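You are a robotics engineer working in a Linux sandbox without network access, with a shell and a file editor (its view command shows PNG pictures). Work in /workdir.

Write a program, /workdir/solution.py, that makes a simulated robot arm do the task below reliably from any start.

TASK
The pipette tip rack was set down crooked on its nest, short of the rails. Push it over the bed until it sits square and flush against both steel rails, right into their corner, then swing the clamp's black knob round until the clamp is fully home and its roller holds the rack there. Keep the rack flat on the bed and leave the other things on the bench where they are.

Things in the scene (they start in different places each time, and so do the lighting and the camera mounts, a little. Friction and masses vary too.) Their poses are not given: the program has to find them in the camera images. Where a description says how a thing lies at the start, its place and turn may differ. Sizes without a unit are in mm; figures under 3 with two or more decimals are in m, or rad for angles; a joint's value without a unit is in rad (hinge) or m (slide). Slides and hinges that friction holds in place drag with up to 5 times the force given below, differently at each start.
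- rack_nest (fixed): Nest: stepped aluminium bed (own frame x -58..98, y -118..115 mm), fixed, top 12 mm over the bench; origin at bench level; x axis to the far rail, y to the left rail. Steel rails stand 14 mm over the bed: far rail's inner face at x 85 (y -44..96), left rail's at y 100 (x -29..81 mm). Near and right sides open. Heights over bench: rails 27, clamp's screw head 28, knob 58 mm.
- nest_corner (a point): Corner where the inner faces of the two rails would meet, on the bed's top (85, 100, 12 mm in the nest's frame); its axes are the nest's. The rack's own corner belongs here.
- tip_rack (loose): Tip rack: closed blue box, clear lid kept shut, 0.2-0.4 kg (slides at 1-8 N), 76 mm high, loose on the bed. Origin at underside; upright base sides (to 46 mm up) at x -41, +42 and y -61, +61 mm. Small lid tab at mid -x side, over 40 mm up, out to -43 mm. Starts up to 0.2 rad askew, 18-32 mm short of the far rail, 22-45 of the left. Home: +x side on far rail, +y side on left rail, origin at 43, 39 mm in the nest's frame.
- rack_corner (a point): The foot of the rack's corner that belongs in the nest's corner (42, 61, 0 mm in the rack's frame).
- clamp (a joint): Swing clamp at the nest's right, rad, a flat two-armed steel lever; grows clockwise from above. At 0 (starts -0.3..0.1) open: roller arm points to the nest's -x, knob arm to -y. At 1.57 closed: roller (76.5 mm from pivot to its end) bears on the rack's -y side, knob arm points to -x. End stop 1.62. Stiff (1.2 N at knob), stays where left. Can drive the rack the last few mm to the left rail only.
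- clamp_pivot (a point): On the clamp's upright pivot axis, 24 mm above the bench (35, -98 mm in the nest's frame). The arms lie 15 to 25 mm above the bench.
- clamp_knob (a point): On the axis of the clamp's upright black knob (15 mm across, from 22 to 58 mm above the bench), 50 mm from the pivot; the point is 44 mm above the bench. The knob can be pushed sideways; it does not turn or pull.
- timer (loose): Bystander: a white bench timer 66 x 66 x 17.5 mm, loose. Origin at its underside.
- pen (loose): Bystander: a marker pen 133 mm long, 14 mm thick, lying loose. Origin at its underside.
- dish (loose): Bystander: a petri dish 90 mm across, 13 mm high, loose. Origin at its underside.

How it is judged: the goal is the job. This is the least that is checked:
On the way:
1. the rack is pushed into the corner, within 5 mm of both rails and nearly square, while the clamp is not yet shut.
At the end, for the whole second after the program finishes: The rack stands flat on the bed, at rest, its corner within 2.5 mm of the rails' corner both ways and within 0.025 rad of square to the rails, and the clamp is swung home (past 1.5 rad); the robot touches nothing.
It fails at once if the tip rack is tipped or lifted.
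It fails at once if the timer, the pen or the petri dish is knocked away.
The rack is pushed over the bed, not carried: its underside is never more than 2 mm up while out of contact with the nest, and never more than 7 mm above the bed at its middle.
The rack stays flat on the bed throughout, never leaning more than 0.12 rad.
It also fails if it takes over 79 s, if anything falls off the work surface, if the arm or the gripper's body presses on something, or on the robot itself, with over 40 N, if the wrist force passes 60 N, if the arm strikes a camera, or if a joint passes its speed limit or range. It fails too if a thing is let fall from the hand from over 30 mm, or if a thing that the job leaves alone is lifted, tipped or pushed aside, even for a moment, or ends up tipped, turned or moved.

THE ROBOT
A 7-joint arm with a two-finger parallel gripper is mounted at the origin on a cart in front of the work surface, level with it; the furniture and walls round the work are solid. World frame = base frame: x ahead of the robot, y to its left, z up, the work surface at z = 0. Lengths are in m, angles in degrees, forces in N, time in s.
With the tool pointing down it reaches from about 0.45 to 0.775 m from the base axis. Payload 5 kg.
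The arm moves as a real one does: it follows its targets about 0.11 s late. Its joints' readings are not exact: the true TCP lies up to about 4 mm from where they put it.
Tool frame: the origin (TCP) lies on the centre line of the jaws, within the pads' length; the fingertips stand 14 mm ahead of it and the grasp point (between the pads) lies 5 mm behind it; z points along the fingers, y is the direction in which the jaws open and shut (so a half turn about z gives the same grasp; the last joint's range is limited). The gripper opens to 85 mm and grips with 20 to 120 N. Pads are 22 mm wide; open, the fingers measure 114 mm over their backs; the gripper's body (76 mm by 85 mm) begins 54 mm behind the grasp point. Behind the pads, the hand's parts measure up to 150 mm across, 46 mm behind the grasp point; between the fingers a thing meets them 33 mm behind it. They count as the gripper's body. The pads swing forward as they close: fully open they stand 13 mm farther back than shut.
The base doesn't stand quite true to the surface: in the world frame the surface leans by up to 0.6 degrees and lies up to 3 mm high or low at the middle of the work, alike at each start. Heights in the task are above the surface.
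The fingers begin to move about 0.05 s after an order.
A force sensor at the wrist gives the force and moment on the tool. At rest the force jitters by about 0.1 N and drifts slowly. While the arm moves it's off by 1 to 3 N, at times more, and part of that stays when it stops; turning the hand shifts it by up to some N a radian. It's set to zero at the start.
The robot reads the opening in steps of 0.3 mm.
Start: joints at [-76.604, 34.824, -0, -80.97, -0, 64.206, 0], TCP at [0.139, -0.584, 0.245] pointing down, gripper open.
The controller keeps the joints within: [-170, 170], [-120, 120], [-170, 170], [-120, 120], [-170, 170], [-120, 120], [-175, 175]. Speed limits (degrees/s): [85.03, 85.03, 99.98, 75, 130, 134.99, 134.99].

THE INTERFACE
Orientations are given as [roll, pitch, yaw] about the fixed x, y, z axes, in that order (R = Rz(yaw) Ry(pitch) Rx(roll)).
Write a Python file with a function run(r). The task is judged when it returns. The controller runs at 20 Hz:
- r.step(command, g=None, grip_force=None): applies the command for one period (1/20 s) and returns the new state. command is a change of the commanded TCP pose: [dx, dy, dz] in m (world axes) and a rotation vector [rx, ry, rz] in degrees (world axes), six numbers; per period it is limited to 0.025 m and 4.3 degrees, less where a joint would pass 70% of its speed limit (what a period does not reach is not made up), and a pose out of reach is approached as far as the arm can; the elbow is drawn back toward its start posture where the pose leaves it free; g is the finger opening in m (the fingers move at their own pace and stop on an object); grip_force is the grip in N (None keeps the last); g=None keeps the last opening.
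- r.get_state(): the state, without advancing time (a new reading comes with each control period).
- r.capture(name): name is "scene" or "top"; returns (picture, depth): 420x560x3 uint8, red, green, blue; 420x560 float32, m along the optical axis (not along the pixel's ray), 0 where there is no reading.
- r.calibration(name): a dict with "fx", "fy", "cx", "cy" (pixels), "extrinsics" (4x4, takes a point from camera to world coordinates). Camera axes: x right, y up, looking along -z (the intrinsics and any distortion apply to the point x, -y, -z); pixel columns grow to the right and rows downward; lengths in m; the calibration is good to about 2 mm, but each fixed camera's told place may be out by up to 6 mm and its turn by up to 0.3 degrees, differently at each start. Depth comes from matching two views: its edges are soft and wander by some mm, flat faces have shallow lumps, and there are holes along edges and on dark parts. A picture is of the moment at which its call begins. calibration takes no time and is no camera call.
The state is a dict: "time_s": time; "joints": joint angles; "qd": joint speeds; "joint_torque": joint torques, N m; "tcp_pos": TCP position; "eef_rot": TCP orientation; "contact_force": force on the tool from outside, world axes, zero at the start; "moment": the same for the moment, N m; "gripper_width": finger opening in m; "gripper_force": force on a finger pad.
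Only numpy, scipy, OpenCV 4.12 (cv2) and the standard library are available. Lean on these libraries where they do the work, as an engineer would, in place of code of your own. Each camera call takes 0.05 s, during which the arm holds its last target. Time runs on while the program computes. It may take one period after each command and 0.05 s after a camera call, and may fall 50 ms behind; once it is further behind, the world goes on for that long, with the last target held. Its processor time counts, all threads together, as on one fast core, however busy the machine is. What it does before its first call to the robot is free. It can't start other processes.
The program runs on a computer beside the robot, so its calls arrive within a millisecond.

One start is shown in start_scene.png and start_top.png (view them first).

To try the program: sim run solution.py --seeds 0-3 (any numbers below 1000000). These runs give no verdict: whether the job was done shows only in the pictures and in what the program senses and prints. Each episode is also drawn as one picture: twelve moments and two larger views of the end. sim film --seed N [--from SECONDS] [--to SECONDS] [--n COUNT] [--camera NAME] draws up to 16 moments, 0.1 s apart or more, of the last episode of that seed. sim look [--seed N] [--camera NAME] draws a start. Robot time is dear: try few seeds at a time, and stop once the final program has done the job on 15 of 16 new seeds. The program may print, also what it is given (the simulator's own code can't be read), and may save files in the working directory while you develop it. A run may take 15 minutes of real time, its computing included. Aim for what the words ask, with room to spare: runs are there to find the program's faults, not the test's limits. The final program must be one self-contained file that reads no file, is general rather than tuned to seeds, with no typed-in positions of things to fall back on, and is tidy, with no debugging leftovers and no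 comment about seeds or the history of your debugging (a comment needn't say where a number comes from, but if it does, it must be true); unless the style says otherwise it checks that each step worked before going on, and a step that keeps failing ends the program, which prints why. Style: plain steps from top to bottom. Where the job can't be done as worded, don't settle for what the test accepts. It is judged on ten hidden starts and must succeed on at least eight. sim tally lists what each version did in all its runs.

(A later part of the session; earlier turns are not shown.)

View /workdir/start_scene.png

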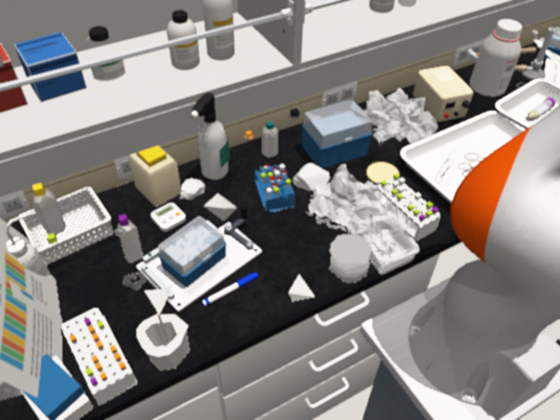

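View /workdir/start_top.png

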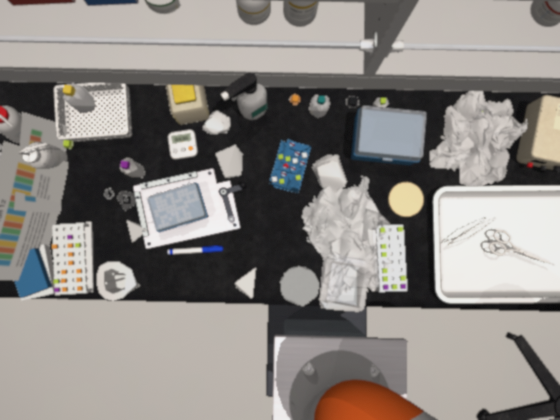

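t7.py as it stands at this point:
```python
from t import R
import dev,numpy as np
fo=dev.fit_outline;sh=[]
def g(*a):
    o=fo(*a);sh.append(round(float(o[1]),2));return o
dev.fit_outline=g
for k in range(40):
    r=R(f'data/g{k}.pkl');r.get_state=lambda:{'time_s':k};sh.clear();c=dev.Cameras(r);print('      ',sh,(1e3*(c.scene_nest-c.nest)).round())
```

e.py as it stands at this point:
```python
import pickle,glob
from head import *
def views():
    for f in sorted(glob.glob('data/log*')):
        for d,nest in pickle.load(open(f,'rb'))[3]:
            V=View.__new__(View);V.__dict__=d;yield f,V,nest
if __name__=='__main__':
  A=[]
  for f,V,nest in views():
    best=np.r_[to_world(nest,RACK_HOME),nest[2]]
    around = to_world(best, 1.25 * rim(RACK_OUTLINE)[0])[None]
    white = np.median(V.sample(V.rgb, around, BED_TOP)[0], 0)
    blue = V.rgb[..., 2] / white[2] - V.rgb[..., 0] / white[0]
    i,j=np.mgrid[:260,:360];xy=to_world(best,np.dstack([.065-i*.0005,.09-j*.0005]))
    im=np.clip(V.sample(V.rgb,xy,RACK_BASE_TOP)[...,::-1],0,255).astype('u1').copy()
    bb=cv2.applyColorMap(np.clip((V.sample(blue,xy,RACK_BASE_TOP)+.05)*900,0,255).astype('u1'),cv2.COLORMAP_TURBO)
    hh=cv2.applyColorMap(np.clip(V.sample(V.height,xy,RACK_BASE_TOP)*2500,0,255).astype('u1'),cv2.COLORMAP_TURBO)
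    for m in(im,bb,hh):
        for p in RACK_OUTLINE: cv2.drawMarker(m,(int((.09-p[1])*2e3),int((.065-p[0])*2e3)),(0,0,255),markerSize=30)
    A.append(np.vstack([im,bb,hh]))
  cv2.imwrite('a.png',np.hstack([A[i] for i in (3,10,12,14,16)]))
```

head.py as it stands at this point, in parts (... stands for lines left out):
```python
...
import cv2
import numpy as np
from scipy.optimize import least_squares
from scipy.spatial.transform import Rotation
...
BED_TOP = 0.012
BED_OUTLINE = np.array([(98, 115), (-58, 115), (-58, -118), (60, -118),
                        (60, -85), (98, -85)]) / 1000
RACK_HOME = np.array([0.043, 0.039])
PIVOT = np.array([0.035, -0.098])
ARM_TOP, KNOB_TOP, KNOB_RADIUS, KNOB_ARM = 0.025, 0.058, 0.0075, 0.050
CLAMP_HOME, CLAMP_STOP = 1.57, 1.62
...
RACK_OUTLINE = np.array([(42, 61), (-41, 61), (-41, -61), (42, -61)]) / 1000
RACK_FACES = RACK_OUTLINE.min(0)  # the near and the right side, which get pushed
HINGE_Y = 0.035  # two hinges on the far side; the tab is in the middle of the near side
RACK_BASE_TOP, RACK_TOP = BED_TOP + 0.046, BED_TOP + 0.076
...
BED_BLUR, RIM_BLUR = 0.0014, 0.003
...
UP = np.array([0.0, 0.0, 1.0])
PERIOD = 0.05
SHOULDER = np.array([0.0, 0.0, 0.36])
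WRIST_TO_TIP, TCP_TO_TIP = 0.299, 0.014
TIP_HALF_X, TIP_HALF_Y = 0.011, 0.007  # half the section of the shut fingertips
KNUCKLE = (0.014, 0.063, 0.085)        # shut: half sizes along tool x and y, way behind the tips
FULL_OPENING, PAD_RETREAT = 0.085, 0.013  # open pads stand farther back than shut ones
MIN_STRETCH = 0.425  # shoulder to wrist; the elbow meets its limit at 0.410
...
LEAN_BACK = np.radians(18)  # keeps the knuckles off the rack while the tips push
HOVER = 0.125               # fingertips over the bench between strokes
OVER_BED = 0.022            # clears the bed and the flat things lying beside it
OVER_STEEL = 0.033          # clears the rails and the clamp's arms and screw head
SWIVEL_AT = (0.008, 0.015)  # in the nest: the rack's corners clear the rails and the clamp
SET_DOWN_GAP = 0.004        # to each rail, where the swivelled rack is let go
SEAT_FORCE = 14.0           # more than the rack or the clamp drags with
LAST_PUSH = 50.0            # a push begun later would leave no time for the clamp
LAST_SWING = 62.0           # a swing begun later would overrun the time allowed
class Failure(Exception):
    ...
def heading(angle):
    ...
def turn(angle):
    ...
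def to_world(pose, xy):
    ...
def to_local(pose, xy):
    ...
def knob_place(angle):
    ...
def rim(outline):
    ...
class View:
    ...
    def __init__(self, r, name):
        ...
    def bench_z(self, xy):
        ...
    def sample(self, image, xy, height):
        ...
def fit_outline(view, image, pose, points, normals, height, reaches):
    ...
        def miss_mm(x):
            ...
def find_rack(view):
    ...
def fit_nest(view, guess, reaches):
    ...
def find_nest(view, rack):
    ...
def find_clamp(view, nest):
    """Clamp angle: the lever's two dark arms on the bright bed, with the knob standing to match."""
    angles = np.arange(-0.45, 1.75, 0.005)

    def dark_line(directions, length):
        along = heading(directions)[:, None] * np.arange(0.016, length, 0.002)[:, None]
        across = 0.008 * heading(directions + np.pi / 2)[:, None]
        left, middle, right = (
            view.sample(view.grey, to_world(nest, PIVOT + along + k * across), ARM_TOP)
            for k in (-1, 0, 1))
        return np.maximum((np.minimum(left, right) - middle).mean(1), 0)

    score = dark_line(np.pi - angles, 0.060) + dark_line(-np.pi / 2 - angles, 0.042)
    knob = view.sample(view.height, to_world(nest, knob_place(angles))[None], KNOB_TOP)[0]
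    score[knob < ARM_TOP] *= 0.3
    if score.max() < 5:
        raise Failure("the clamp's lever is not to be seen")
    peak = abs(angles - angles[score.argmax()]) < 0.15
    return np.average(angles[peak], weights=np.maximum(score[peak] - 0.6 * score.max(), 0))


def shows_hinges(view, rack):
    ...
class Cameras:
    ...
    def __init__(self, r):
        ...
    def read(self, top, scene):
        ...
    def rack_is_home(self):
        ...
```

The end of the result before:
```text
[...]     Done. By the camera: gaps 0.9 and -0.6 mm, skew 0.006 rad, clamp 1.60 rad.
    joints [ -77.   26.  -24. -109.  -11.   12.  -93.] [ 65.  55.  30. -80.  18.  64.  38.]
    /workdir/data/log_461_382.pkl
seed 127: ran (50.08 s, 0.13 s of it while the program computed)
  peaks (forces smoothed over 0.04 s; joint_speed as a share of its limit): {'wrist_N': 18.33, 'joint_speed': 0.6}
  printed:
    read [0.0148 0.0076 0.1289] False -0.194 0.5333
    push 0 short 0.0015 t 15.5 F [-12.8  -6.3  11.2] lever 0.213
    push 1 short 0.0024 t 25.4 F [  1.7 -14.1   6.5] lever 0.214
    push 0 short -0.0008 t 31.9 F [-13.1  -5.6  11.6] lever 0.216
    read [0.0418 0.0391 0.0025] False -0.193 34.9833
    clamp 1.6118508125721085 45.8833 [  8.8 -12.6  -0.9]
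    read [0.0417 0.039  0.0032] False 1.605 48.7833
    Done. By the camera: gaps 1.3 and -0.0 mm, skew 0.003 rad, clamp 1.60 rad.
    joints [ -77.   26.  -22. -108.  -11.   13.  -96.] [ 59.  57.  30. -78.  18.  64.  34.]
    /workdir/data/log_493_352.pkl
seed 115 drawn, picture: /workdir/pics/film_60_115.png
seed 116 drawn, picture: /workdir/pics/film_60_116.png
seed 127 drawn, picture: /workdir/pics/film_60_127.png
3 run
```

```bash
cd /workdir; python3 - <<'E'
s=open('head.py').read()
s=s.replace('''    score = dark_line(np.pi - angles, 0.060) + dark_line(-np.pi / 2 - angles, 0.042)
''','''    # One arm can pass for the other a quarter turn on, so the knob arm only backs up the roller arm.
    roller_arm = dark_line(np.pi - angles, 0.060)
    score = roller_arm + np.minimum(roller_arm, dark_line(-np.pi / 2 - angles, 0.042))
''').replace("score[knob < ARM_TOP] *= 0.3","score[knob < ARM_TOP + 0.008] *= 0.3")
open('head.py','w').write(s)
E
cat head.py tail.py dbg.py > dev.py; python3 t7.py | paste - - | sed 's/.*\(True\|False\) \([-0-9.]*\).*/\2/' | xargs; python3 - <<'E'
from e import *
print([round(float(find_clamp(V,n)),2) for f,V,n in views()])
E
cat head.py tail.py | grep -v '#DBG' > solution.py; awk 'length>100{print FILENAME": "FNR}' solution.py; cat solution.py
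```

View /workdir/pics/film_60_115.png

```text
-0.05 -0.155 -0.253 -0.018 -0.297 0.042 -0.266 -0.234 -0.278 0.019 0.029 0.054 -0.035 -0.157 -0.123 -0.051 -0.012 -0.024 -0.133 -0.185 -0.05 -0.142 -0.024 -0.162 -0.064 0.03 0.074 -0.116 -0.228 -0.197 -0.182 0.065 0.046 -0.215 -0.182 -0.194 -0.17 -0.194 -0.089 -0.054
[-0.19, -0.19, -0.19, 1.6, 0.06, 0.06, 1.6, -0.18, -0.21, 1.63, -0.13, -0.13, 1.61, -0.17, -0.17, 1.58, -0.19, -0.19, 1.6]
solution.py: 160
solution.py: 224
solution.py: 263
"""Push the tip rack into the corner of its nest, then swing the clamp home.

The cameras find things roughly; the rails and the clamp's end stop are found by feel.
A rack that stands back to front is first swivelled round on the bed.
Units are m, rad, N and s. A planar pose is (x, y, turn).
"""
import cv2
import numpy as np
from scipy.optimize import least_squares
from scipy.spatial.transform import Rotation

# Nest, in its own frame. Heights are over the bench.
BED_TOP = 0.012
BED_OUTLINE = np.array([(98, 115), (-58, 115), (-58, -118), (60, -118),
                        (60, -85), (98, -85)]) / 1000
RACK_HOME = np.array([0.043, 0.039])
PIVOT = np.array([0.035, -0.098])
ARM_TOP, KNOB_TOP, KNOB_RADIUS, KNOB_ARM = 0.025, 0.058, 0.0075, 0.050
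CLAMP_HOME, CLAMP_STOP = 1.57, 1.62

# Rack, in its own frame. Heights are over the bench.
RACK_OUTLINE = np.array([(42, 61), (-41, 61), (-41, -61), (42, -61)]) / 1000
RACK_FACES = RACK_OUTLINE.min(0)  # the near and the right side, which get pushed
HINGE_Y = 0.035  # two hinges on the far side; the tab is in the middle of the near side
RACK_BASE_TOP, RACK_TOP = BED_TOP + 0.046, BED_TOP + 0.076

# How far outside the true outlines their edges show in the pictures.
BED_BLUR, RIM_BLUR = 0.0014, 0.003

# Robot.
UP = np.array([0.0, 0.0, 1.0])
PERIOD = 0.05
SHOULDER = np.array([0.0, 0.0, 0.36])
WRIST_TO_TIP, TCP_TO_TIP = 0.299, 0.014
TIP_HALF_X, TIP_HALF_Y = 0.011, 0.007  # half the section of the shut fingertips
KNUCKLE = (0.014, 0.063, 0.085)        # shut: half sizes along tool x and y, way behind the tips
FULL_OPENING, PAD_RETREAT = 0.085, 0.013  # open pads stand farther back than shut ones
MIN_STRETCH = 0.425  # shoulder to wrist; the elbow meets its limit at 0.410

# How the job is done.
LEAN_BACK = np.radians(18)  # keeps the knuckles off the rack while the tips push
HOVER = 0.125               # fingertips over the bench between strokes
OVER_BED = 0.022            # clears the bed and the flat things lying beside it
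OVER_STEEL = 0.033          # clears the rails and the clamp's arms and screw head
SWIVEL_AT = (0.008, 0.015)  # in the nest: the rack's corners clear the rails and the clamp
SET_DOWN_GAP = 0.004        # to each rail, where the swivelled rack is let go
SEAT_FORCE = 14.0           # more than the rack or the clamp drags with
LAST_PUSH = 50.0            # a push begun later would leave no time for the clamp
LAST_SWING = 62.0           # a swing begun later would overrun the time allowed


class Failure(Exception):
    """A step did not work; the text says why."""


# ---------------------------------------------------------------- geometry

def heading(angle):
    return np.stack([np.cos(angle), np.sin(angle)], -1)


def turn(angle):
    return np.array([heading(angle), heading(angle + np.pi / 2)]).T


def to_world(pose, xy):
    return np.asarray(xy) @ turn(pose[2]).T + pose[:2]


def to_local(pose, xy):
    return (np.asarray(xy) - pose[:2]) @ turn(pose[2])


def knob_place(angle):
    """The knob's axis in the nest's frame at a clamp angle."""
    return PIVOT + KNOB_ARM * heading(-np.pi / 2 - angle)


def rim(outline):
    """Points along an anticlockwise outline, and their outward normals."""
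    points, normals = [], []
    for a, b in zip(outline, np.roll(outline, -1, 0)):
        length = np.linalg.norm(b - a)
        along = (b - a) / length
        for s in np.arange(0.008, length - 0.007, 0.003):
            points.append(a + s * along)
            normals.append((along[1], -along[0]))
    return np.array(points), np.array(normals)


# -------------------------------------------------------------- perception

class View:
    """A few averaged frames of one camera, with heights over the bench."""

    def __init__(self, r, name):
        shots = [r.capture(name) for _ in range(4)]
        self.cal = cal = r.calibration(name)
        self.axes, self.eye = cal["extrinsics"][:3, :3], cal["extrinsics"][:3, 3]
        self.rgb = np.mean([p for p, _ in shots], 0, dtype=np.float32)
        depths = np.array([d for _, d in shots])
        depth = depths.sum(0) / np.maximum((depths > 0).sum(0), 1)
        v, u = np.indices(depth.shape)
        rays = np.dstack([(u - cal["cx"]) / cal["fx"], (cal["cy"] - v) / cal["fy"],
                          -np.ones(depth.shape)])
        self.points = (rays * depth[..., None]) @ self.axes.T + self.eye

        self.grey = self.rgb.mean(2)
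        level = abs(self.points[..., 2]) < 0.025
        if level.sum() < 5000:
            raise Failure(f"the {name} camera does not see the bench")
        bench = self.points[level & (self.grey <= np.median(self.grey[level]))][::5]
        basis = np.c_[bench[:, :2], np.ones(len(bench))]
        self.plane = np.array([0, 0, np.median(bench[:, 2])])
        for band in (0.008, 0.005, 0.004):
            near = abs(basis @ self.plane - bench[:, 2]) < band
            self.plane = np.linalg.lstsq(basis[near], bench[near, 2], rcond=None)[0]
        height = self.points[..., 2] - self.bench_z(self.points[..., :2])
        self.height = np.where(depth > 0, height, 0).astype(np.float32)

    def bench_z(self, xy):
        return xy @ self.plane[:2] + self.plane[2]

    def sample(self, image, xy, height):
        """Values of an image at a 2-D array of world places at the given height."""
        q = (np.dstack([xy, self.bench_z(xy) + height]) - self.eye) @ self.axes
        u = self.cal["cx"] - self.cal["fx"] * q[..., 0] / q[..., 2]
        v = self.cal["cy"] + self.cal["fy"] * q[..., 1] / q[..., 2]
        return cv2.remap(image, u.astype(np.float32), v.astype(np.float32), cv2.INTER_CUBIC)


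def fit_outline(view, image, pose, points, normals, height, reaches):
    """Snap points of a level outline to the edges where the image falls off outward.

    Returns the pose and the share of the outline that lies on an edge.
    """
    for reach in reaches:
        p, n = to_world(pose, points), normals @ turn(pose[2]).T
        offsets = np.arange(-reach, reach, 0.00025)
        profile = view.sample(image, p[:, None] + offsets[:, None] * n[:, None], height)
        fall = -np.gradient(cv2.GaussianBlur(profile, (0, 0), 4, sigmaY=0.1), axis=1)
        edge = p + offsets[fall.argmax(1), None] * n
        strong = fall.max(1) > 0.3 * np.median(fall.max(1))

        def miss_mm(x):
            return 1000 * ((to_local(x, edge) - points) * normals).sum(1)

        pose = least_squares(lambda x: miss_mm(x)[strong], pose, loss="cauchy",
                             x_scale=[1, 1, 10]).x
    return pose, np.mean(strong & (abs(miss_mm(pose)) < 2))


def find_rack(view):
    """World pose of the rack: the lid by its height and size, then its blue outline."""
    lids = (abs(view.height - RACK_TOP) < 0.012).astype(np.uint8)
    lids = cv2.morphologyEx(lids, cv2.MORPH_OPEN, np.ones((5, 5), np.uint8))
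    count, labels, stats, _ = cv2.connectedComponentsWithStats(lids)
    best, least = None, 0.025
    for i in np.flatnonzero(stats[1:, cv2.CC_STAT_AREA] > 300) + 1:
        centre, (w, l), degrees = cv2.minAreaRect(view.points[labels == i][:, :2].astype(np.float32))
        if w > l:
            w, l, degrees = l, w, degrees + 90
        misfit = abs(w - 0.081) + abs(l - 0.119)
        if misfit < least:
            best, least = np.r_[centre, np.radians((degrees + 90) % 180 - 90)], misfit
    if best is None:
        raise Failure("no tip rack in the top picture")
    points, normals = rim(RACK_OUTLINE)
    white = np.median(view.sample(view.rgb, to_world(best, 1.25 * points)[None], BED_TOP)[0], 0)
    blue = view.rgb[..., 2] / white[2] - view.rgb[..., 0] / white[0]
    clear = normals.sum(1) < 0  # the far and left sides show only faintly, through the lid's wall
    pose, share = fit_outline(view, blue, best, (points + RIM_BLUR * normals)[clear],
                              normals[clear], RACK_BASE_TOP, (0.008, 0.005))
    if share < 0.5:
        raise Failure("the rack's outline is unclear")
    return pose


def fit_nest(view, guess, reaches):
    points, normals = rim(BED_OUTLINE)
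    return fit_outline(view, np.sqrt(view.grey), guess, points + BED_BLUR * normals, normals,
                       BED_TOP, reaches)


def find_nest(view, rack):
    """World pose of the nest: match the bright bed's outline round the rack."""
    cell = 0.002
    span = np.arange(-0.19, 0.19, cell)
    grid = np.dstack(np.meshgrid(span, span))
    points, normals = rim(BED_OUTLINE)
    corner = BED_OUTLINE.min(0) - 0.006
    template = np.zeros(np.ceil((np.ptp(BED_OUTLINE, axis=0) + 0.012) / cell).astype(int)[::-1],
                        np.float32)
    for side in (-1, 1):
        col, row = np.round((points + side * 0.004 * normals - corner) / cell).astype(int).T
        template[row, col] = -side
    bright = np.log(view.grey + 20)
    best, most = None, -np.inf
    for angle in rack[2] + np.arange(-0.28, 0.29, 0.02):
        frame = np.r_[rack[:2], angle]
        score = cv2.matchTemplate(view.sample(bright, to_world(frame, grid), BED_TOP),
                                  template, cv2.TM_CCORR)
        _, top, _, (col, row) = cv2.minMaxLoc(score)
        if top > most:
            best, most = np.r_[to_world(frame, grid[row, col] - corner), angle], top
    pose, share = fit_nest(view, best, (0.006, 0.004))
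    if share < 0.5:
        raise Failure("no nest round the rack")
    return pose


def find_clamp(view, nest):
    """Clamp angle: the lever's two dark arms on the bright bed, with the knob standing to match."""
    angles = np.arange(-0.45, 1.75, 0.005)

    def dark_line(directions, length):
        along = heading(directions)[:, None] * np.arange(0.016, length, 0.002)[:, None]
        across = 0.008 * heading(directions + np.pi / 2)[:, None]
        left, middle, right = (
            view.sample(view.grey, to_world(nest, PIVOT + along + k * across), ARM_TOP)
            for k in (-1, 0, 1))
        return np.maximum((np.minimum(left, right) - middle).mean(1), 0)

    # One arm can pass for the other a quarter turn on, so the knob arm only backs up the roller arm.
    roller_arm = dark_line(np.pi - angles, 0.060)
    score = roller_arm + np.minimum(roller_arm, dark_line(-np.pi / 2 - angles, 0.042))
    knob = view.sample(view.height, to_world(nest, knob_place(angles))[None], KNOB_TOP)[0]
    score[knob < ARM_TOP + 0.008] *= 0.3
    if score.max() < 5:
        raise Failure("the clamp's lever is not to be seen")
    peak = abs(angles - angles[score.argmax()]) < 0.15
    return np.average(angles[peak], weights=np.maximum(score[peak] - 0.6 * score.max(), 0))


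def shows_hinges(view, rack):
    """Whether the near side's blue rim is broken by the two hinges, not by the tab."""
    height, y = np.mgrid[0.044:0.072:0.001, -0.045:0.045:0.001]
    side = np.dstack([np.full_like(y, RACK_FACES[0] - 0.003), y])
    red, _, blue = view.sample(view.rgb, to_world(rack, side), height).transpose(2, 0, 1)
    blueness = (blue - red) / (blue + red + 20)
    return blueness[abs(y) < 0.008].mean() > blueness[abs(abs(y) - HINGE_Y) < 0.008].mean() + 0.015


class Cameras:
    """Finds the nest once. Each reading gives the rack's pose in the nest,
    whether it is back to front, and the clamp's angle."""

    def __init__(self, r):
        self.r = r
        top, scene = View(r, "top"), View(r, "scene")
        self.nest = find_nest(top, find_rack(top))
        self.scene_nest, share = fit_nest(scene, self.nest, (0.020, 0.008, 0.004))
        if share < 0.4 or abs(self.scene_nest[2] - self.nest[2]) > 0.03:
            self.scene_nest = self.nest
        # Averaging the two cameras evens out the errors in their mounts.
        self.mean_nest = np.r_[(self.nest[:2] + self.scene_nest[:2]) / 2, self.nest[2]]
        self.mean_plane = (top.plane + scene.plane) / 2
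        self.read(top, scene)

    def read(self, top, scene):
        rack = find_rack(top)
        self.rack = np.r_[to_local(self.nest, rack[:2]), rack[2] - self.nest[2]]
        self.reversed = shows_hinges(scene, np.r_[to_world(self.scene_nest, self.rack[:2]), rack[2]])
        self.clamp = find_clamp(top, self.nest)

    def rack_is_home(self):
        """Flush and square, as far as the camera can tell."""
        return abs(self.rack[:2] - RACK_HOME).max() < 0.0035 and abs(self.rack[2]) < 0.025


# ------------------------------------------------------------------ motion

class Site:
    """The nest and the bench plane in the arm's own coordinates; touches refine them."""

    def __init__(self, pose, plane):
        self.pose, self.plane = pose.copy(), plane.copy()

    def point(self, xy, height):
        xy = to_world(self.pose, xy)
        return np.r_[xy, xy @ self.plane[:2] + self.plane[2] + height]

    def direction(self, xy):
        return self.point(xy, 0) - self.point((0, 0), 0)

    def down(self, yaw):
        """The tool square to the bed, its x axis at this angle from the nest's."""
        slope = Rotation.from_rotvec([self.plane[1], -self.plane[0], 0])
        return slope * Rotation.from_euler("xz", [np.pi, self.pose[2] + yaw])


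def polar(point):
    return np.hypot(*point[:2]), np.arctan2(point[1], point[0])


def outward(point):
    return np.r_[heading(polar(point)[1]), 0]


def wrist(tip, rot):
    return tip - WRIST_TO_TIP * rot.apply(UP)


def stretch(tip, rot):
    return np.linalg.norm(wrist(tip, rot) - SHOULDER)


def least_lean(rot, toward, tips):
    """The smallest tilt of the wrist toward a direction that puts the tips in reach,
    at their own height and on the way up to the hover."""
    for angle in np.radians(np.arange(0, 66, 2)):
        lean = Rotation.from_rotvec(angle * np.cross(UP, toward))
        if all(stretch(np.r_[tip[:2], z], lean * rot) > MIN_STRETCH
               for tip in tips for z in np.linspace(tip[2], HOVER, 3)):
            return lean
    raise Failure("the nest is too near the robot's base")


class Arm:
    """Commands the place of the shut fingertips and the tool's orientation."""

    def __init__(self, r):
        self.r = r
        self.state = r.get_state()
        self.tip, self.rot = self.measured()
        self.opening = 0.0
        self.zero = np.zeros(3)

    def measured(self):
        rot = Rotation.from_euler("xyz", self.state["eef_rot"], degrees=True)
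        return self.state["tcp_pos"] + TCP_TO_TIP * rot.apply(UP), rot

    def force(self):
        return self.state["contact_force"] - self.zero

    def step(self, tip, rot=None):
        rot = self.rot if rot is None else rot
        shift = tip - self.tip - TCP_TO_TIP * (rot.apply(UP) - self.rot.apply(UP))
        swing = (rot * self.rot.inv()).as_rotvec(degrees=True)
        self.state = self.r.step(np.r_[shift, swing], g=self.opening, grip_force=20)
        self.tip, self.rot = tip, rot

    def wait(self, seconds):
        for _ in range(round(seconds / PERIOD)):
            self.step(self.tip)

    def move(self, tip, rot=None, speed=0.3, limit=20.0):
        """Smooth move that goes round the base; a force over the limit stops the job."""
        tip0, rot0, force0 = self.tip, self.rot, self.force()
        rot = rot0 if rot is None else rot
        swing = (rot * rot0.inv()).as_rotvec()
        # Steering the wrist's radius and bearing keeps the whole path in reach.
        a, b = (np.r_[polar(wrist(p, q)), p[2]] for p, q in ((tip0, rot0), (tip, rot)))
        path = max(np.linalg.norm((b - a) * [1, max(a[0], b[0]), 1]), np.linalg.norm(tip - tip0))
        seconds = max(path / speed, abs(b[0] - a[0]) / 0.13, np.linalg.norm(swing) / 0.65, 0.25)
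        u = np.linspace(0, 1, int(seconds / PERIOD) + 3)[1:-1]
        pace = np.minimum(np.minimum(u, 1 - u), 0.35 / seconds)
        for s in np.cumsum(pace) / pace.sum():
            radius, bearing, z = a + s * (b - a)
            turned = Rotation.from_rotvec(s * swing) * rot0
            xy = radius * heading(bearing) + WRIST_TO_TIP * turned.apply(UP)[:2]
            self.step(np.r_[xy, z], turned)
            if np.linalg.norm(self.force() - force0) > limit:
                self.step(*self.measured())
                raise Failure(f"the hand met something at {self.tip.round(3)}")

    def go(self, tip, rot=None, speed=0.3, limit=20.0):
        """Move, make up any motion the controller dropped, and zero the force at rest."""
        rot = self.rot if rot is None else rot
        for _ in range(3):
            self.move(tip, rot, speed, limit)
            self.wait(0.25)
            here, turned = self.measured()
            if np.linalg.norm(here - tip) < 0.0007 and (rot * turned.inv()).magnitude() < 0.005:
                self.zero = self.state["contact_force"].copy()
                return
            self.wait(0.15)
            self.tip, self.rot = self.measured()
            speed = min(speed, 0.08)
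        raise Failure(f"the arm cannot reach {tip.round(3)}")


def feed(load, speed):
    """Advance for one period: full speed unloaded, none at the seating force."""
    return PERIOD * speed * np.clip(1 - load / SEAT_FORCE, -0.5, 1)


def give_way(force, slack):
    """Motion for one period that relieves the part of a force beyond the slack."""
    return PERIOD * np.clip(0.0005 * (force - np.clip(force, -slack, slack)), -0.005, 0.005)


# ------------------------------------------------------------------- steps

def touch_lid(arm, site, rack):
    """Find the true height of the work by a light touch on the rack's lid."""
    lid = site.point(rack[:2], RACK_TOP)
    arm.go(lid + 0.08 * UP, least_lean(site.down(0), outward(lid), [lid]) * site.down(0))
    arm.go(lid + 0.011 * UP, speed=0.12, limit=10)
    while arm.force()[2] < 2:
        if arm.tip[2] < lid[2] - 0.014:
            raise Failure("the rack's lid is not where the cameras put it")
        arm.step(arm.tip - PERIOD * 0.005 * UP)
    site.plane[2] += arm.measured()[0][2] - lid[2]
    arm.move(site.point(rack[:2], HOVER), speed=0.12, limit=np.inf)


def push(arm, site, axis, spot, clearance, doubt):
    """Push the rack along the nest's x (axis 0) or y (axis 1) until the rail stops it.

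    spot is the place on the rack's side, in the nest's frame; the fingertips come down
    clearance short of it and slow down doubt short of the expected stop.
    The stop tells where the nest really is along that axis.
    """
    along, aside = np.eye(2)[axis], np.eye(2)[1 - axis]
    forward, side = site.direction(along), site.direction(aside)
    height = (OVER_BED, OVER_STEEL)[axis]
    edge = TIP_HALF_X * np.cos(LEAN_BACK)
    start = site.point(spot - (clearance + edge) * along, height)
    rot = site.down(axis * np.pi / 2) * Rotation.from_euler("y", LEAN_BACK)
    rot = least_lean(rot, side, [start]) * rot
    dip = abs(rot.as_matrix()[2]) * (1, 1, -1)  # how far a step along each tool axis drops
    lift = max(dip @ (TIP_HALF_X, TIP_HALF_Y, 0), dip @ KNUCKLE + OVER_STEEL - height)
    arm.go(start + (HOVER - height) * UP, rot)
    arm.go(start + lift * UP, speed=0.1, limit=10)

    held, deadline = 0, arm.state["time_s"] + 14
    while held < 6:
        reached = to_local(site.pose, arm.measured()[0][:2])[axis] + edge
        short = RACK_HOME[axis] + RACK_FACES[axis] - reached
        if short < -0.018 or arm.state["time_s"] > deadline:
            raise Failure("the rack did not come to rest against the rail")
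        load, drag = -arm.force() @ forward, arm.force() @ side
        speed = 0.015 if short > doubt and load < SEAT_FORCE / 2 else 0.006
        # Giving way sideways lets a crooked rack turn square instead of wedging.
        arm.step(arm.tip + feed(load, speed) * forward + give_way(drag, 3) * side)
        held = held + 1 if load > 0.8 * SEAT_FORCE and abs(drag) < 4 else 0
    arm.move(arm.tip - 0.008 * forward, speed=0.03, limit=np.inf)
    arm.move(arm.tip + (HOVER - height) * UP, speed=0.15)
    site.pose[:2] = to_world(site.pose, -short * along)


def swivel_rack(arm, site):
    """Pinch the seated rack by the top of its lid and slide it through a half turn."""
    height = RACK_TOP - 0.011 - PAD_RETREAT
    lid, pivot = site.point(RACK_HOME, height), site.point(SWIVEL_AT, height)
    across = site.direction((1, 0))
    if stretch(pivot, site.down(0)) < MIN_STRETCH - 0.008:
        raise Failure("the rack is back to front and too near the robot's base to turn")

    # The jaws clear the lid by 2 mm a side; its sloping edge guides them in.
    arm.opening = FULL_OPENING
    arm.go(lid + 0.045 * UP, site.down(np.pi / 2))
    arm.go(lid + 0.014 * UP, speed=0.1, limit=8)
    while arm.tip[2] > lid[2]:
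        if arm.force()[2] > 8:
            raise Failure("the jaws will not go over the rack's lid")
        arm.step(arm.tip - PERIOD * 0.012 * UP + give_way(arm.force() @ across, 1) * across)
    arm.opening = FULL_OPENING - 0.015
    arm.wait(0.5)
    if arm.state["gripper_width"] < FULL_OPENING - 0.01:
        raise Failure("the jaws missed the rack's lid")

    arm.move(pivot, speed=0.05, limit=np.inf)
    arm.move(pivot, site.down(0), limit=25)
    arm.move(pivot, site.down(-np.pi / 2), limit=25)
    arm.move(site.point(RACK_HOME - SET_DOWN_GAP, height), speed=0.05, limit=25)
    arm.opening = FULL_OPENING
    arm.wait(0.4)
    arm.move(np.r_[arm.tip[:2], HOVER], speed=0.1, limit=np.inf)
    arm.opening = 0.0


def swing_clamp(arm, site, angle):
    """Lead the knob round, loose between the jaws, until the lever stops.

    Returns whether that was its end stop.
    """
    play, height = 0.007, 0.038
    arc = [site.point(knob_place(a), height) for a in np.linspace(angle, CLAMP_STOP, 6)]
    lean = least_lean(site.down(0), outward(arc[-1]), arc)

    def at(a):
        return site.point(knob_place(a), height), lean * site.down(np.pi / 2 - a)

    arm.opening = 2 * (KNOB_RADIUS + play)
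    tip, rot = at(angle)
    arm.go(tip + (HOVER - height) * UP, rot)
    arm.move(tip + 0.028 * UP, speed=0.12)
    arm.go(tip, speed=0.03, limit=8)

    held, deadline = 0, arm.state["time_s"] + 14
    while held < 4:
        lever = angle - play / KNOB_ARM
        if lever > CLAMP_STOP + 0.15 or arm.state["time_s"] > deadline:
            break
        load = -arm.force() @ site.direction(heading(np.pi - angle))
        angle += feed(load, 0.028 if lever < CLAMP_HOME - 0.15 else 0.008) / KNOB_ARM
        arm.step(*at(angle))
        held = held + 1 if load > 0.8 * SEAT_FORCE else 0
    arm.move(*at(angle - play / KNOB_ARM), speed=0.02, limit=np.inf)
    arm.move(arm.tip - 0.03 * arm.rot.apply(UP), speed=0.1)
    arm.move(np.r_[arm.tip[:2], HOVER], speed=0.15)
    arm.opening = 0.0
    return held > 0 and lever > CLAMP_HOME - 0.02


def look(arm, site, cameras):
    """Swing out of the cameras' way and take a new reading."""
    bearing = polar(site.pose)[1] - 0.7
    yaw = polar(arm.rot.apply([1, 0, 0]))[1] - site.pose[2]
    arm.go(np.r_[0.5 * heading(bearing), 0.2], site.down(yaw))
    cameras.read(View(arm.r, "top"), View(arm.r, "scene"))


def job(r):
    # 1. Find everything, and feel for the height.
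    seen = Cameras(r)
    site = Site(seen.mean_nest, seen.mean_plane)
    arm = Arm(r)
    touch_lid(arm, site, seen.rack)

    # 2. To the far rail. Pushing on the half that lags turns the rack square on its way.
    offset = np.clip(0.2 * seen.rack[2], -0.025, 0.025)
    spot = to_world(seen.rack, (RACK_FACES[0], offset))
    push(arm, site, 0, spot, clearance=0.014, doubt=0.012)

    # 3. Along it to the left rail.
    right_side = spot[1] - offset + RACK_FACES[1]
    push(arm, site, 1, np.r_[RACK_HOME[0], right_side], clearance=0.016, doubt=0.012)

    # 4. Seat it again on the far rail; if it is back to front, turn it and seat it on both.
    near, right = RACK_HOME + np.diag(RACK_FACES)
    if seen.reversed:
        swivel_rack(arm, site)
        push(arm, site, 0, near - SET_DOWN_GAP, clearance=0.008, doubt=0.005)
        push(arm, site, 1, right - (0, SET_DOWN_GAP), clearance=0.008, doubt=0.005)
    else:
        push(arm, site, 0, near, clearance=0.008, doubt=0.005)

    # 5. Check, and push again toward the rail with the wider gap if need be.
    look(arm, site, seen)
    if seen.reversed:
        raise Failure("the rack stands back to front")
    while not seen.rack_is_home():
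        if arm.state["time_s"] > LAST_PUSH:
            raise Failure(f"the rack will not seat in the corner; it is at {seen.rack.round(4)}")
        axis = int(np.argmax(RACK_HOME - seen.rack[:2]))
        spot = to_world(seen.rack, np.diag(RACK_FACES)[axis])
        push(arm, site, axis, spot, clearance=0.012, doubt=0.008)
        look(arm, site, seen)

    # 6. Swing the clamp home. The felt stop is the fine check; shadows bias the camera's.
    at_stop = False
    while not (at_stop and seen.clamp > CLAMP_HOME - 0.1):
        if arm.state["time_s"] > LAST_SWING:
            raise Failure(f"no time is left to close the clamp; it is at {seen.clamp:.2f} rad")
        at_stop = swing_clamp(arm, site, seen.clamp)
        look(arm, site, seen)
    if not seen.rack_is_home():
        raise Failure(f"the rack shifted under the clamp, to {seen.rack.round(4)}")
    gap = 1000 * (RACK_HOME - seen.rack[:2])
    print(f"Done. By the camera: gaps {gap[0]:.1f} and {gap[1]:.1f} mm, "
          f"skew {seen.rack[2]:.3f} rad, clamp {seen.clamp:.2f} rad.")


def run(r):
    try:
        job(r)
    except Failure as why:
        print("Stopped:", why)
```

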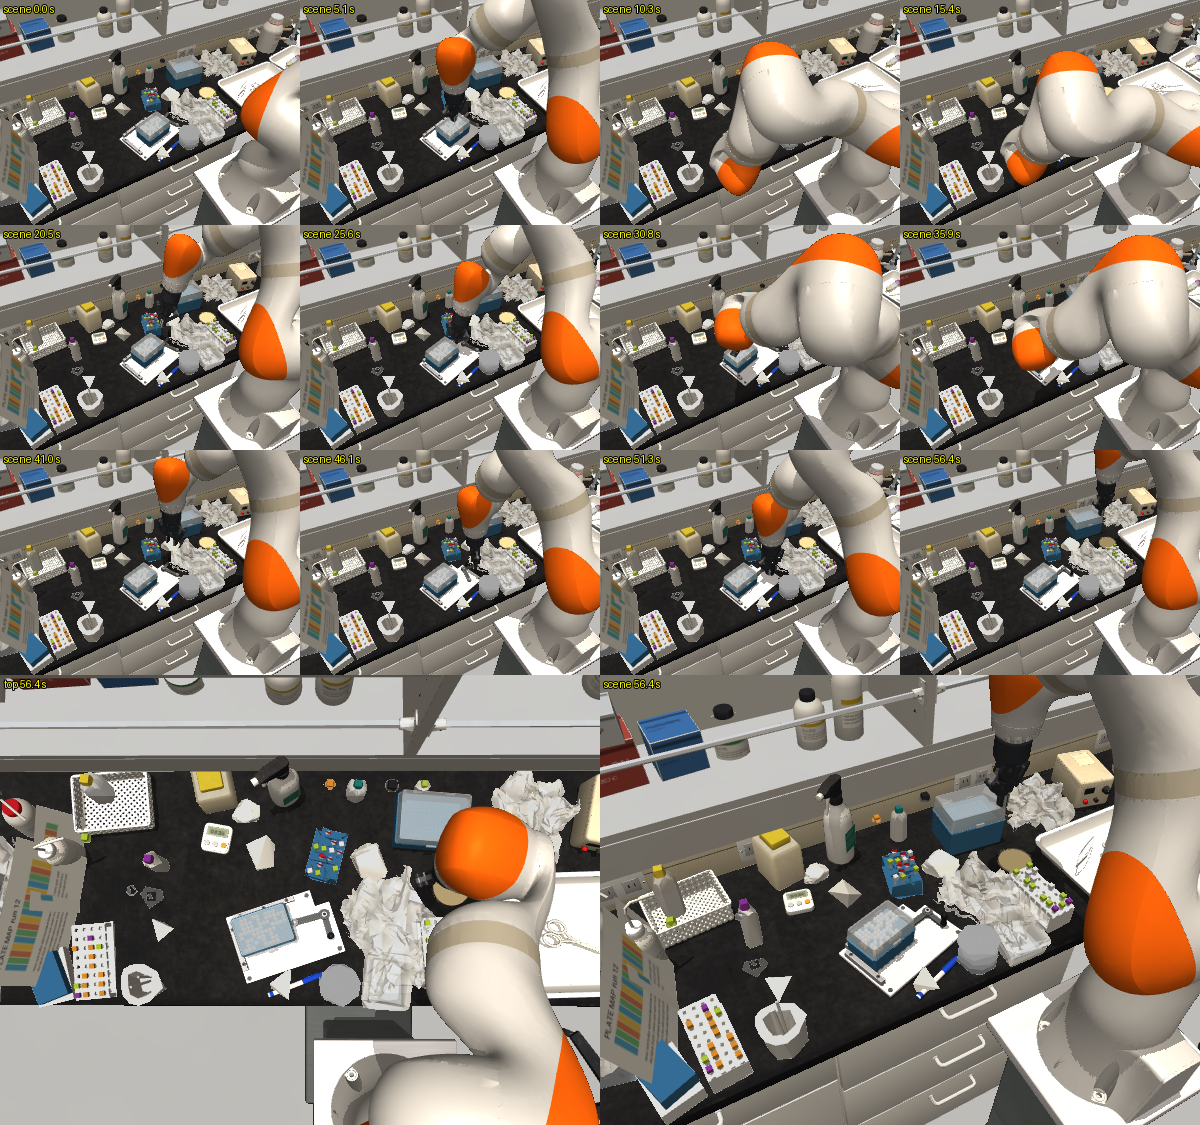

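```bash
cd /workdir; python3 - <<'E'
s=open('solution.py').read()
def rep(a,b):
    global s
    assert s.count(a)==1,a
    s=s.replace(a,b)
rep("np.arange(-0.28, 0.29, 0.02)","np.arange(-0.4, 0.41, 0.02)")
rep("    count, labels, stats","    _, labels, stats")
rep('''        centre, (w, l), degrees = cv2.minAreaRect(view.points[labels == i][:, :2].astype(np.float32))
''','''        patch = view.points[labels == i][:, :2].astype(np.float32)
        centre, (w, l), degrees = cv2.minAreaRect(patch)
''')
rep('''        self.r = r
        top, scene''','''        top, scene''')
rep("# One arm can pass for the other a quarter turn on, so the knob arm only backs up the roller arm.","# One arm can pass for the other a quarter turn on, so the knob arm only adds support.")
rep('''        self.reversed = shows_hinges(scene, np.r_[to_world(self.scene_nest, self.rack[:2]), rack[2]])
''','''        in_scene = np.r_[to_world(self.scene_nest, self.rack[:2]), rack[2]]
        self.reversed = shows_hinges(scene, in_scene)
''')
rep('''    arm.move(pivot, speed=0.05, limit=np.inf)
''','''    arm.move(pivot, speed=0.05, limit=np.inf)  # leaving the rails only takes load off
''')
rep("# shut: half sizes along tool x and y, way behind the tips","# shut: half sizes in tool x and y; distance behind the tips")
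rep("class Site:","class Site:")
open('solution.py','w').write(s)
E
awk 'length>100{print FNR}' solution.py; sim run solution.py --seeds 2000-2007
```

```text
seed 2000: ran (49.61 s, 0.26 s of it while the program computed)
  peaks (forces smoothed over 0.04 s; joint_speed as a share of its limit): {'wrist_N': 17.86, 'joint_speed': 0.59}
  printed:
    Done. By the camera: gaps 0.8 and 1.4 mm, skew -0.003 rad, clamp 1.60 rad.
seed 2001: ran (48.96 s, 0.36 s of it while the program computed)
  peaks (forces smoothed over 0.04 s; joint_speed as a share of its limit): {'wrist_N': 17.98, 'joint_speed': 0.65}
  printed:
    Done. By the camera: gaps 0.4 and -0.5 mm, skew 0.002 rad, clamp 1.57 rad.
seed 2002: ran (48.63 s, 0.33 s of it while the program computed)
  peaks (forces smoothed over 0.04 s; joint_speed as a share of its limit): {'wrist_N': 18.24, 'joint_speed': 0.62}
  printed:
    Done. By the camera: gaps 0.1 and 0.9 mm, skew 0.006 rad, clamp 1.61 rad.
seed 2003: ran (53.16 s, 0.26 s of it while the program computed)
  peaks (forces smoothed over 0.04 s; joint_speed as a share of its limit): {'wrist_N': 18.16, 'joint_speed': 0.7}
  printed:
    Done. By the camera: gaps 0.2 and 0.6 mm, skew 0.001 rad, clamp 1.59 rad.
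seed 2004: ran (51.25 s, 0.15 s of it while the program computed)
  peaks (forces smoothed over 0.04 s; joint_speed as a share of its limit): {'wrist_N': 18.65, 'joint_speed': 0.65}
  printed:
    Done. By the camera: gaps 0.7 and 1.0 mm, skew 0.002 rad, clamp 1.57 rad.
seed 2005: ran (49.13 s, 0.18 s of it while the program computed)
  peaks (forces smoothed over 0.04 s; joint_speed as a share of its limit): {'wrist_N': 18.61, 'joint_speed': 0.59}
  printed:
    Done. By the camera: gaps -0.3 and 0.2 mm, skew -0.004 rad, clamp 1.58 rad.
seed 2006: ran (46.23 s, 0.23 s of it while the program computed)
  peaks (forces smoothed over 0.04 s; joint_speed as a share of its limit): {'wrist_N': 17.54, 'joint_speed': 0.64}
  printed:
    Done. By the camera: gaps 0.5 and 1.0 mm, skew 0.000 rad, clamp 1.60 rad.
seed 2007: ran (50.91 s, 0.16 s of it while the program computed)
  peaks (forces smoothed over 0.04 s; joint_speed as a share of its limit): {'wrist_N': 17.53, 'joint_speed': 0.68}
  printed:
    Done. By the camera: gaps -0.1 and -0.2 mm, skew 0.003 rad, clamp 1.61 rad.
seed 2000 drawn, picture: /workdir/pics/film_68_2000.png
seed 2001 drawn, picture: /workdir/pics/film_68_2001.png
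seed 2002 drawn, picture: /workdir/pics/film_68_2002.png
seed 2003 drawn, picture: /workdir/pics/film_68_2003.png
seed 2004 drawn, picture: /workdir/pics/film_68_2004.png
seed 2005 drawn, picture: /workdir/pics/film_68_2005.png
seed 2006 drawn, picture: /workdir/pics/film_68_2006.png
seed 2007 drawn, picture: /workdir/pics/film_68_2007.png
8 run
```

```bash
cd /workdir; sim run solution.py --seeds 2008-2015 | grep -v drawn; sim tally; python3 - <<'E'
import cv2,glob,numpy as np
A=[]
for s in range(2000,2016):
    im=cv2.imread(sorted(glob.glob(f'/workdir/pics/film_*_{s}.png'))[-1])
    c=cv2.resize(im[675+130:675+335,110:350],None,fx=2,fy=2,interpolation=cv2.INTER_CUBIC);cv2.putText(c,str(s),(4,22),0,.8,(0,0,255),2);A.append(c)
cv2.imwrite('/workdir/a.png',np.vstack([np.hstack(A[i:i+4]) for i in range(0,16,4)]))
E
```

View /workdir/a.png

```text
seed 2008: ran (51.12 s, 0.22 s of it while the program computed)
  peaks (forces smoothed over 0.04 s; joint_speed as a share of its limit): {'wrist_N': 17.29, 'joint_speed': 0.62}
  printed:
    Done. By the camera: gaps -0.3 and 0.5 mm, skew 0.003 rad, clamp 1.61 rad.
seed 2009: ran (50.05 s, 0.35 s of it while the program computed)
  peaks (forces smoothed over 0.04 s; joint_speed as a share of its limit): {'wrist_N': 18.6, 'joint_speed': 0.62}
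  printed:
    Done. By the camera: gaps 1.0 and -0.3 mm, skew -0.001 rad, clamp 1.57 rad.
seed 2010: ran (53.27 s, 0.22 s of it while the program computed)
  peaks (forces smoothed over 0.04 s; joint_speed as a share of its limit): {'wrist_N': 18.4, 'joint_speed': 0.69}
  printed:
    Done. By the camera: gaps -0.1 and 0.1 mm, skew 0.003 rad, clamp 1.61 rad.
seed 2011: ran (68.03 s, 0.23 s of it while the program computed)
  peaks (forces smoothed over 0.04 s; joint_speed as a share of its limit): {'wrist_N': 22.6, 'joint_speed': 0.7}
  printed:
    Done. By the camera: gaps 0.3 and -0.8 mm, skew 0.001 rad, clamp 1.61 rad.
seed 2012: ran (50.98 s, 0.17 s of it while the program computed)
  peaks (forces smoothed over 0.04 s; joint_speed as a share of its limit): {'wrist_N': 19.36, 'joint_speed': 0.65}
  printed:
    Done. By the camera: gaps -0.2 and 0.6 mm, skew -0.000 rad, clamp 1.59 rad.
seed 2013: ran (49.64 s, 0.19 s of it while the program computed)
  peaks (forces smoothed over 0.04 s; joint_speed as a share of its limit): {'wrist_N': 17.9, 'joint_speed': 0.7}
  printed:
    Done. By the camera: gaps 0.3 and -0.3 mm, skew 0.002 rad, clamp 1.61 rad.
seed 2014: ran (50.51 s, 0.21 s of it while the program computed)
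  peaks (forces smoothed over 0.04 s; joint_speed as a share of its limit): {'wrist_N': 17.16, 'joint_speed': 0.67}
  printed:
    Done. By the camera: gaps 0.7 and 0.6 mm, skew 0.002 rad, clamp 1.61 rad.
seed 2015: ran (49.78 s, 0.23 s of it while the program computed)
  peaks (forces smoothed over 0.04 s; joint_speed as a share of its limit): {'wrist_N': 17.65, 'joint_speed': 0.7}
  printed:
    Done. By the camera: gaps 0.4 and -0.2 mm, skew 0.000 rad, clamp 1.59 rad.
8 run
versions 1-1: 6 runs
version 2, grab.py: 18 runs, on seeds 6-23; peak wrist force 0 N, highest fall 0 mm, largest shift of a thing to be left alone 0 mm
version 3, dev.py: 1 runs, on seeds 3; peak wrist force 18 N, highest fall 0 mm, largest shift of a thing to be left alone 0 mm
version 4, dev.py: 1 runs, on seeds 3; peak wrist force 17 N, highest fall 0 mm, largest shift of a thing to be left alone 0 mm
version 5, dev.py: 3 runs, on seeds 1,12,21; peak wrist force 18 N, highest fall 0 mm, largest shift of a thing to be left alone 0 mm
version 6, dev.py: 4 runs, on seeds 0,2,5,9; peak wrist force 21 N, highest fall 0 mm, largest shift of a thing to be left alone 0 mm
version 7, fault.py: 1 runs, on seeds 18; peak wrist force 18 N, highest fall 0 mm, largest shift of a thing to be left alone 0 mm
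version 8, probe.py: 2 runs, on seeds 3,18; peak wrist force 18 N, highest fall 0 mm, largest shift of a thing to be left alone 0 mm
version 9, grab.py: 16 runs, on seeds 101,106,108,115-116,122,127,131-132,138,141-142,145-146,151,153; peak wrist force 0 N, highest fall 0 mm, largest shift of a thing to be left alone 0 mm
version 10, dev.py: 2 runs, on seeds 18,142; peak wrist force 26 N, highest fall 0 mm, largest shift of a thing to be left alone 0 mm
version 11, dev.py: 3 runs, on seeds 106,115-116; peak wrist force 26 N, highest fall 0 mm, largest shift of a thing to be left alone 0 mm
version 12, dev.py: 3 runs, on seeds 115-116,127; peak wrist force 19 N, highest fall 0 mm, largest shift of a thing to be left alone 0 mm
version 13, solution.py as it stands: 16 runs, on seeds 2000-2015; peak wrist force 23 N, highest fall 0 mm, largest shift of a thing to be left alone 0 mm
```

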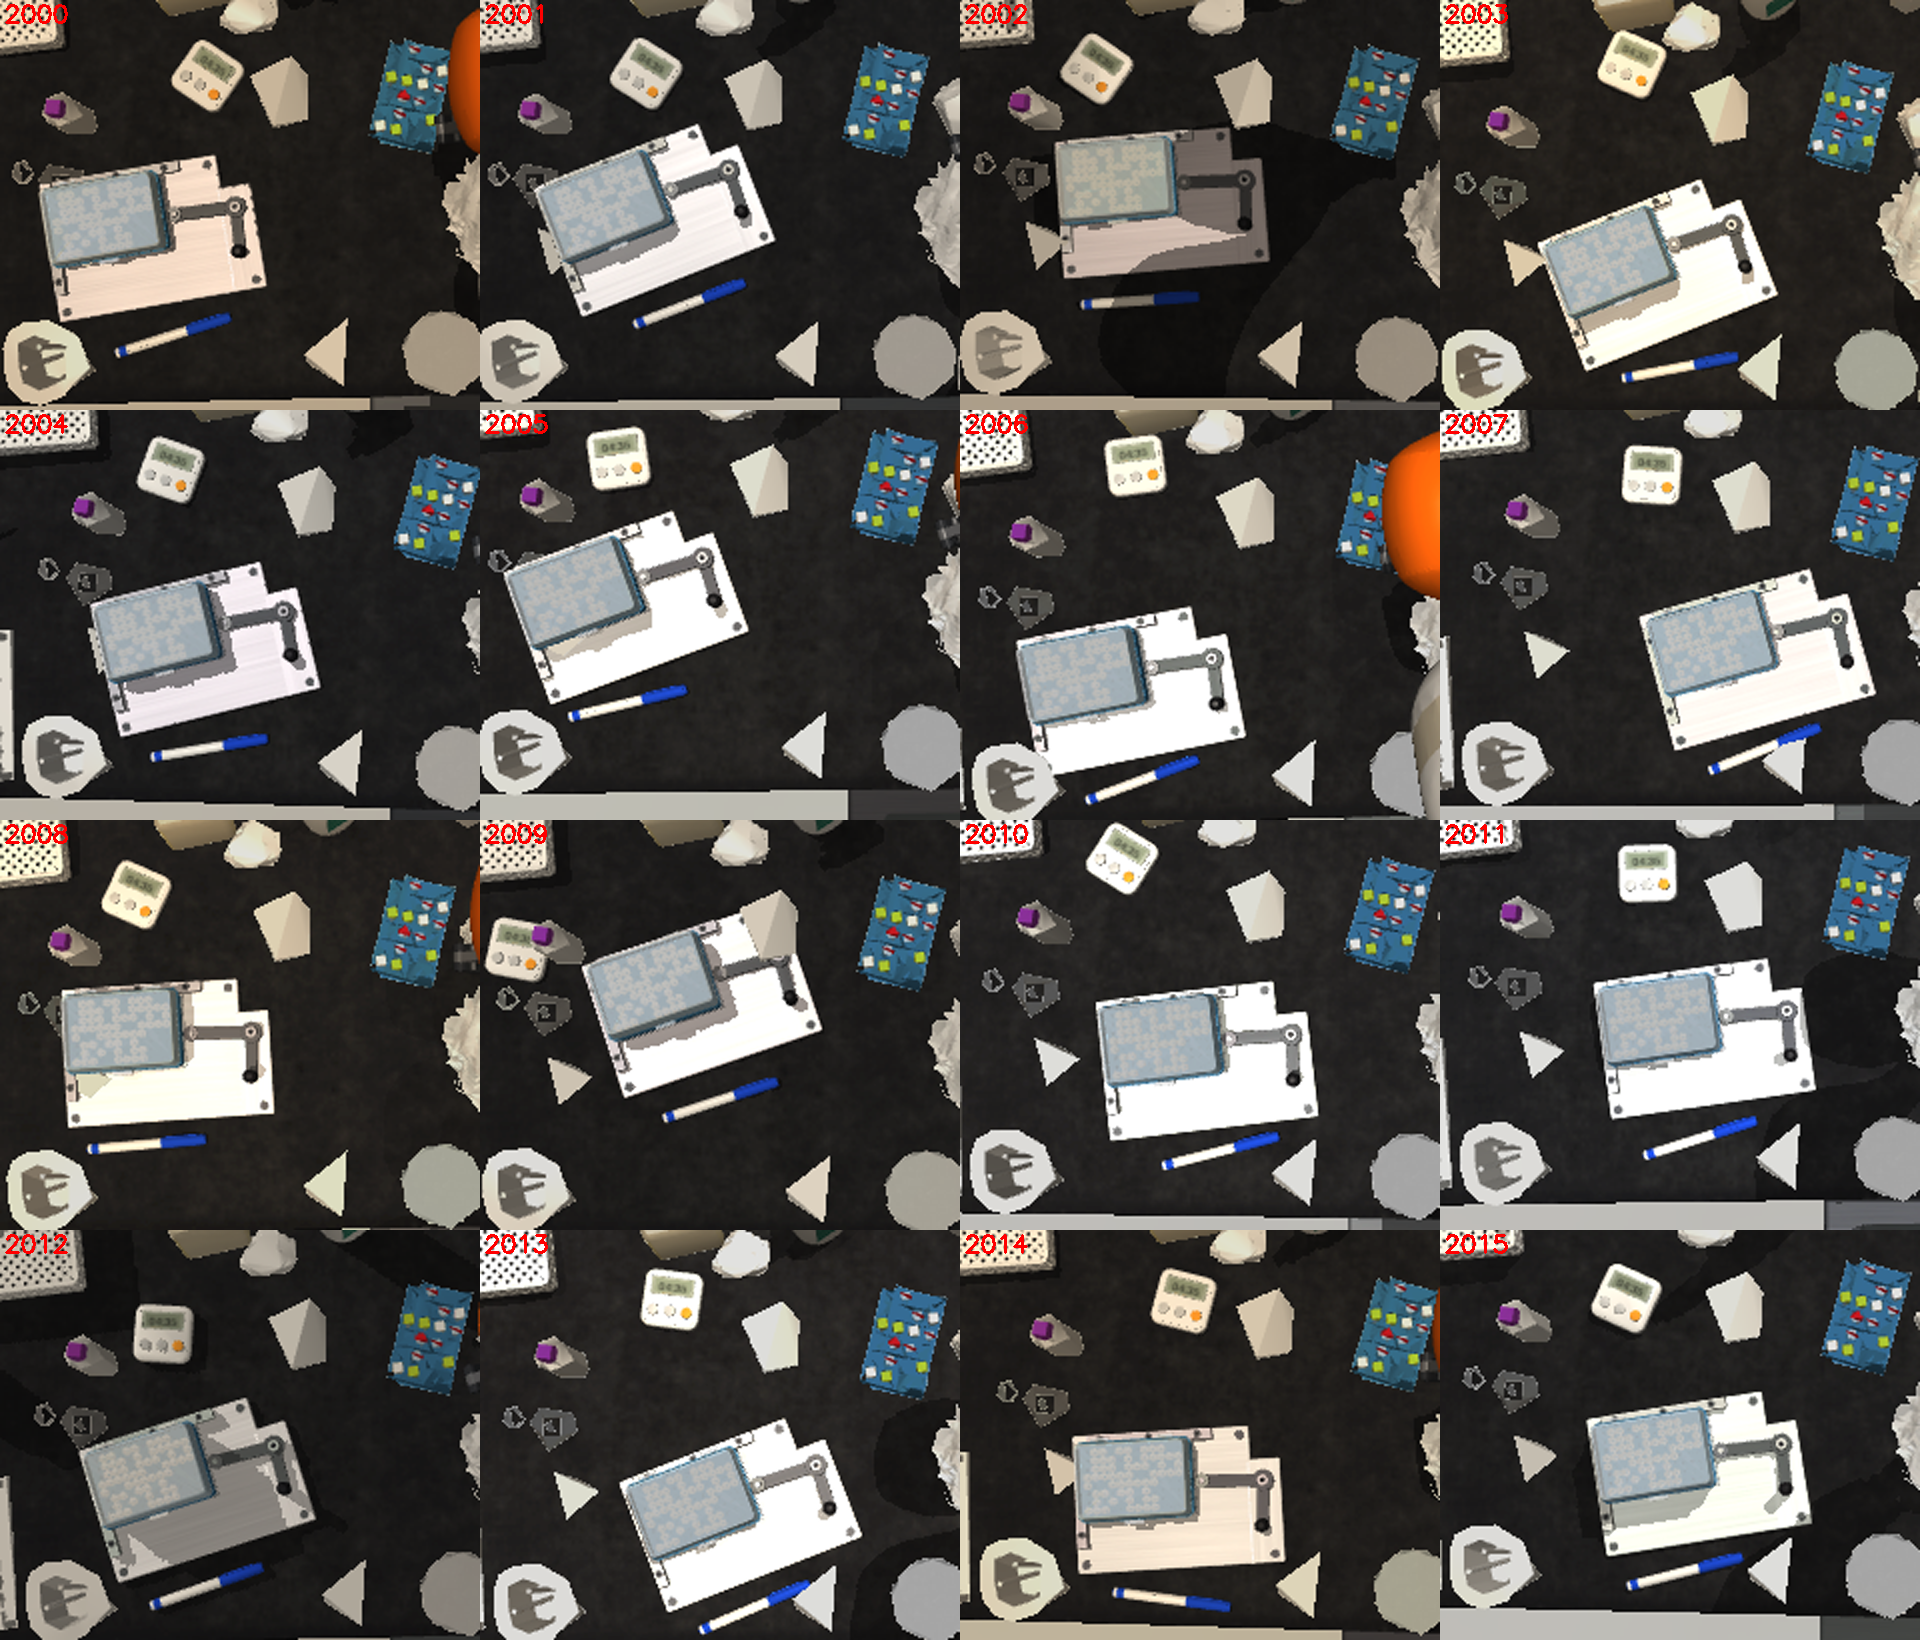

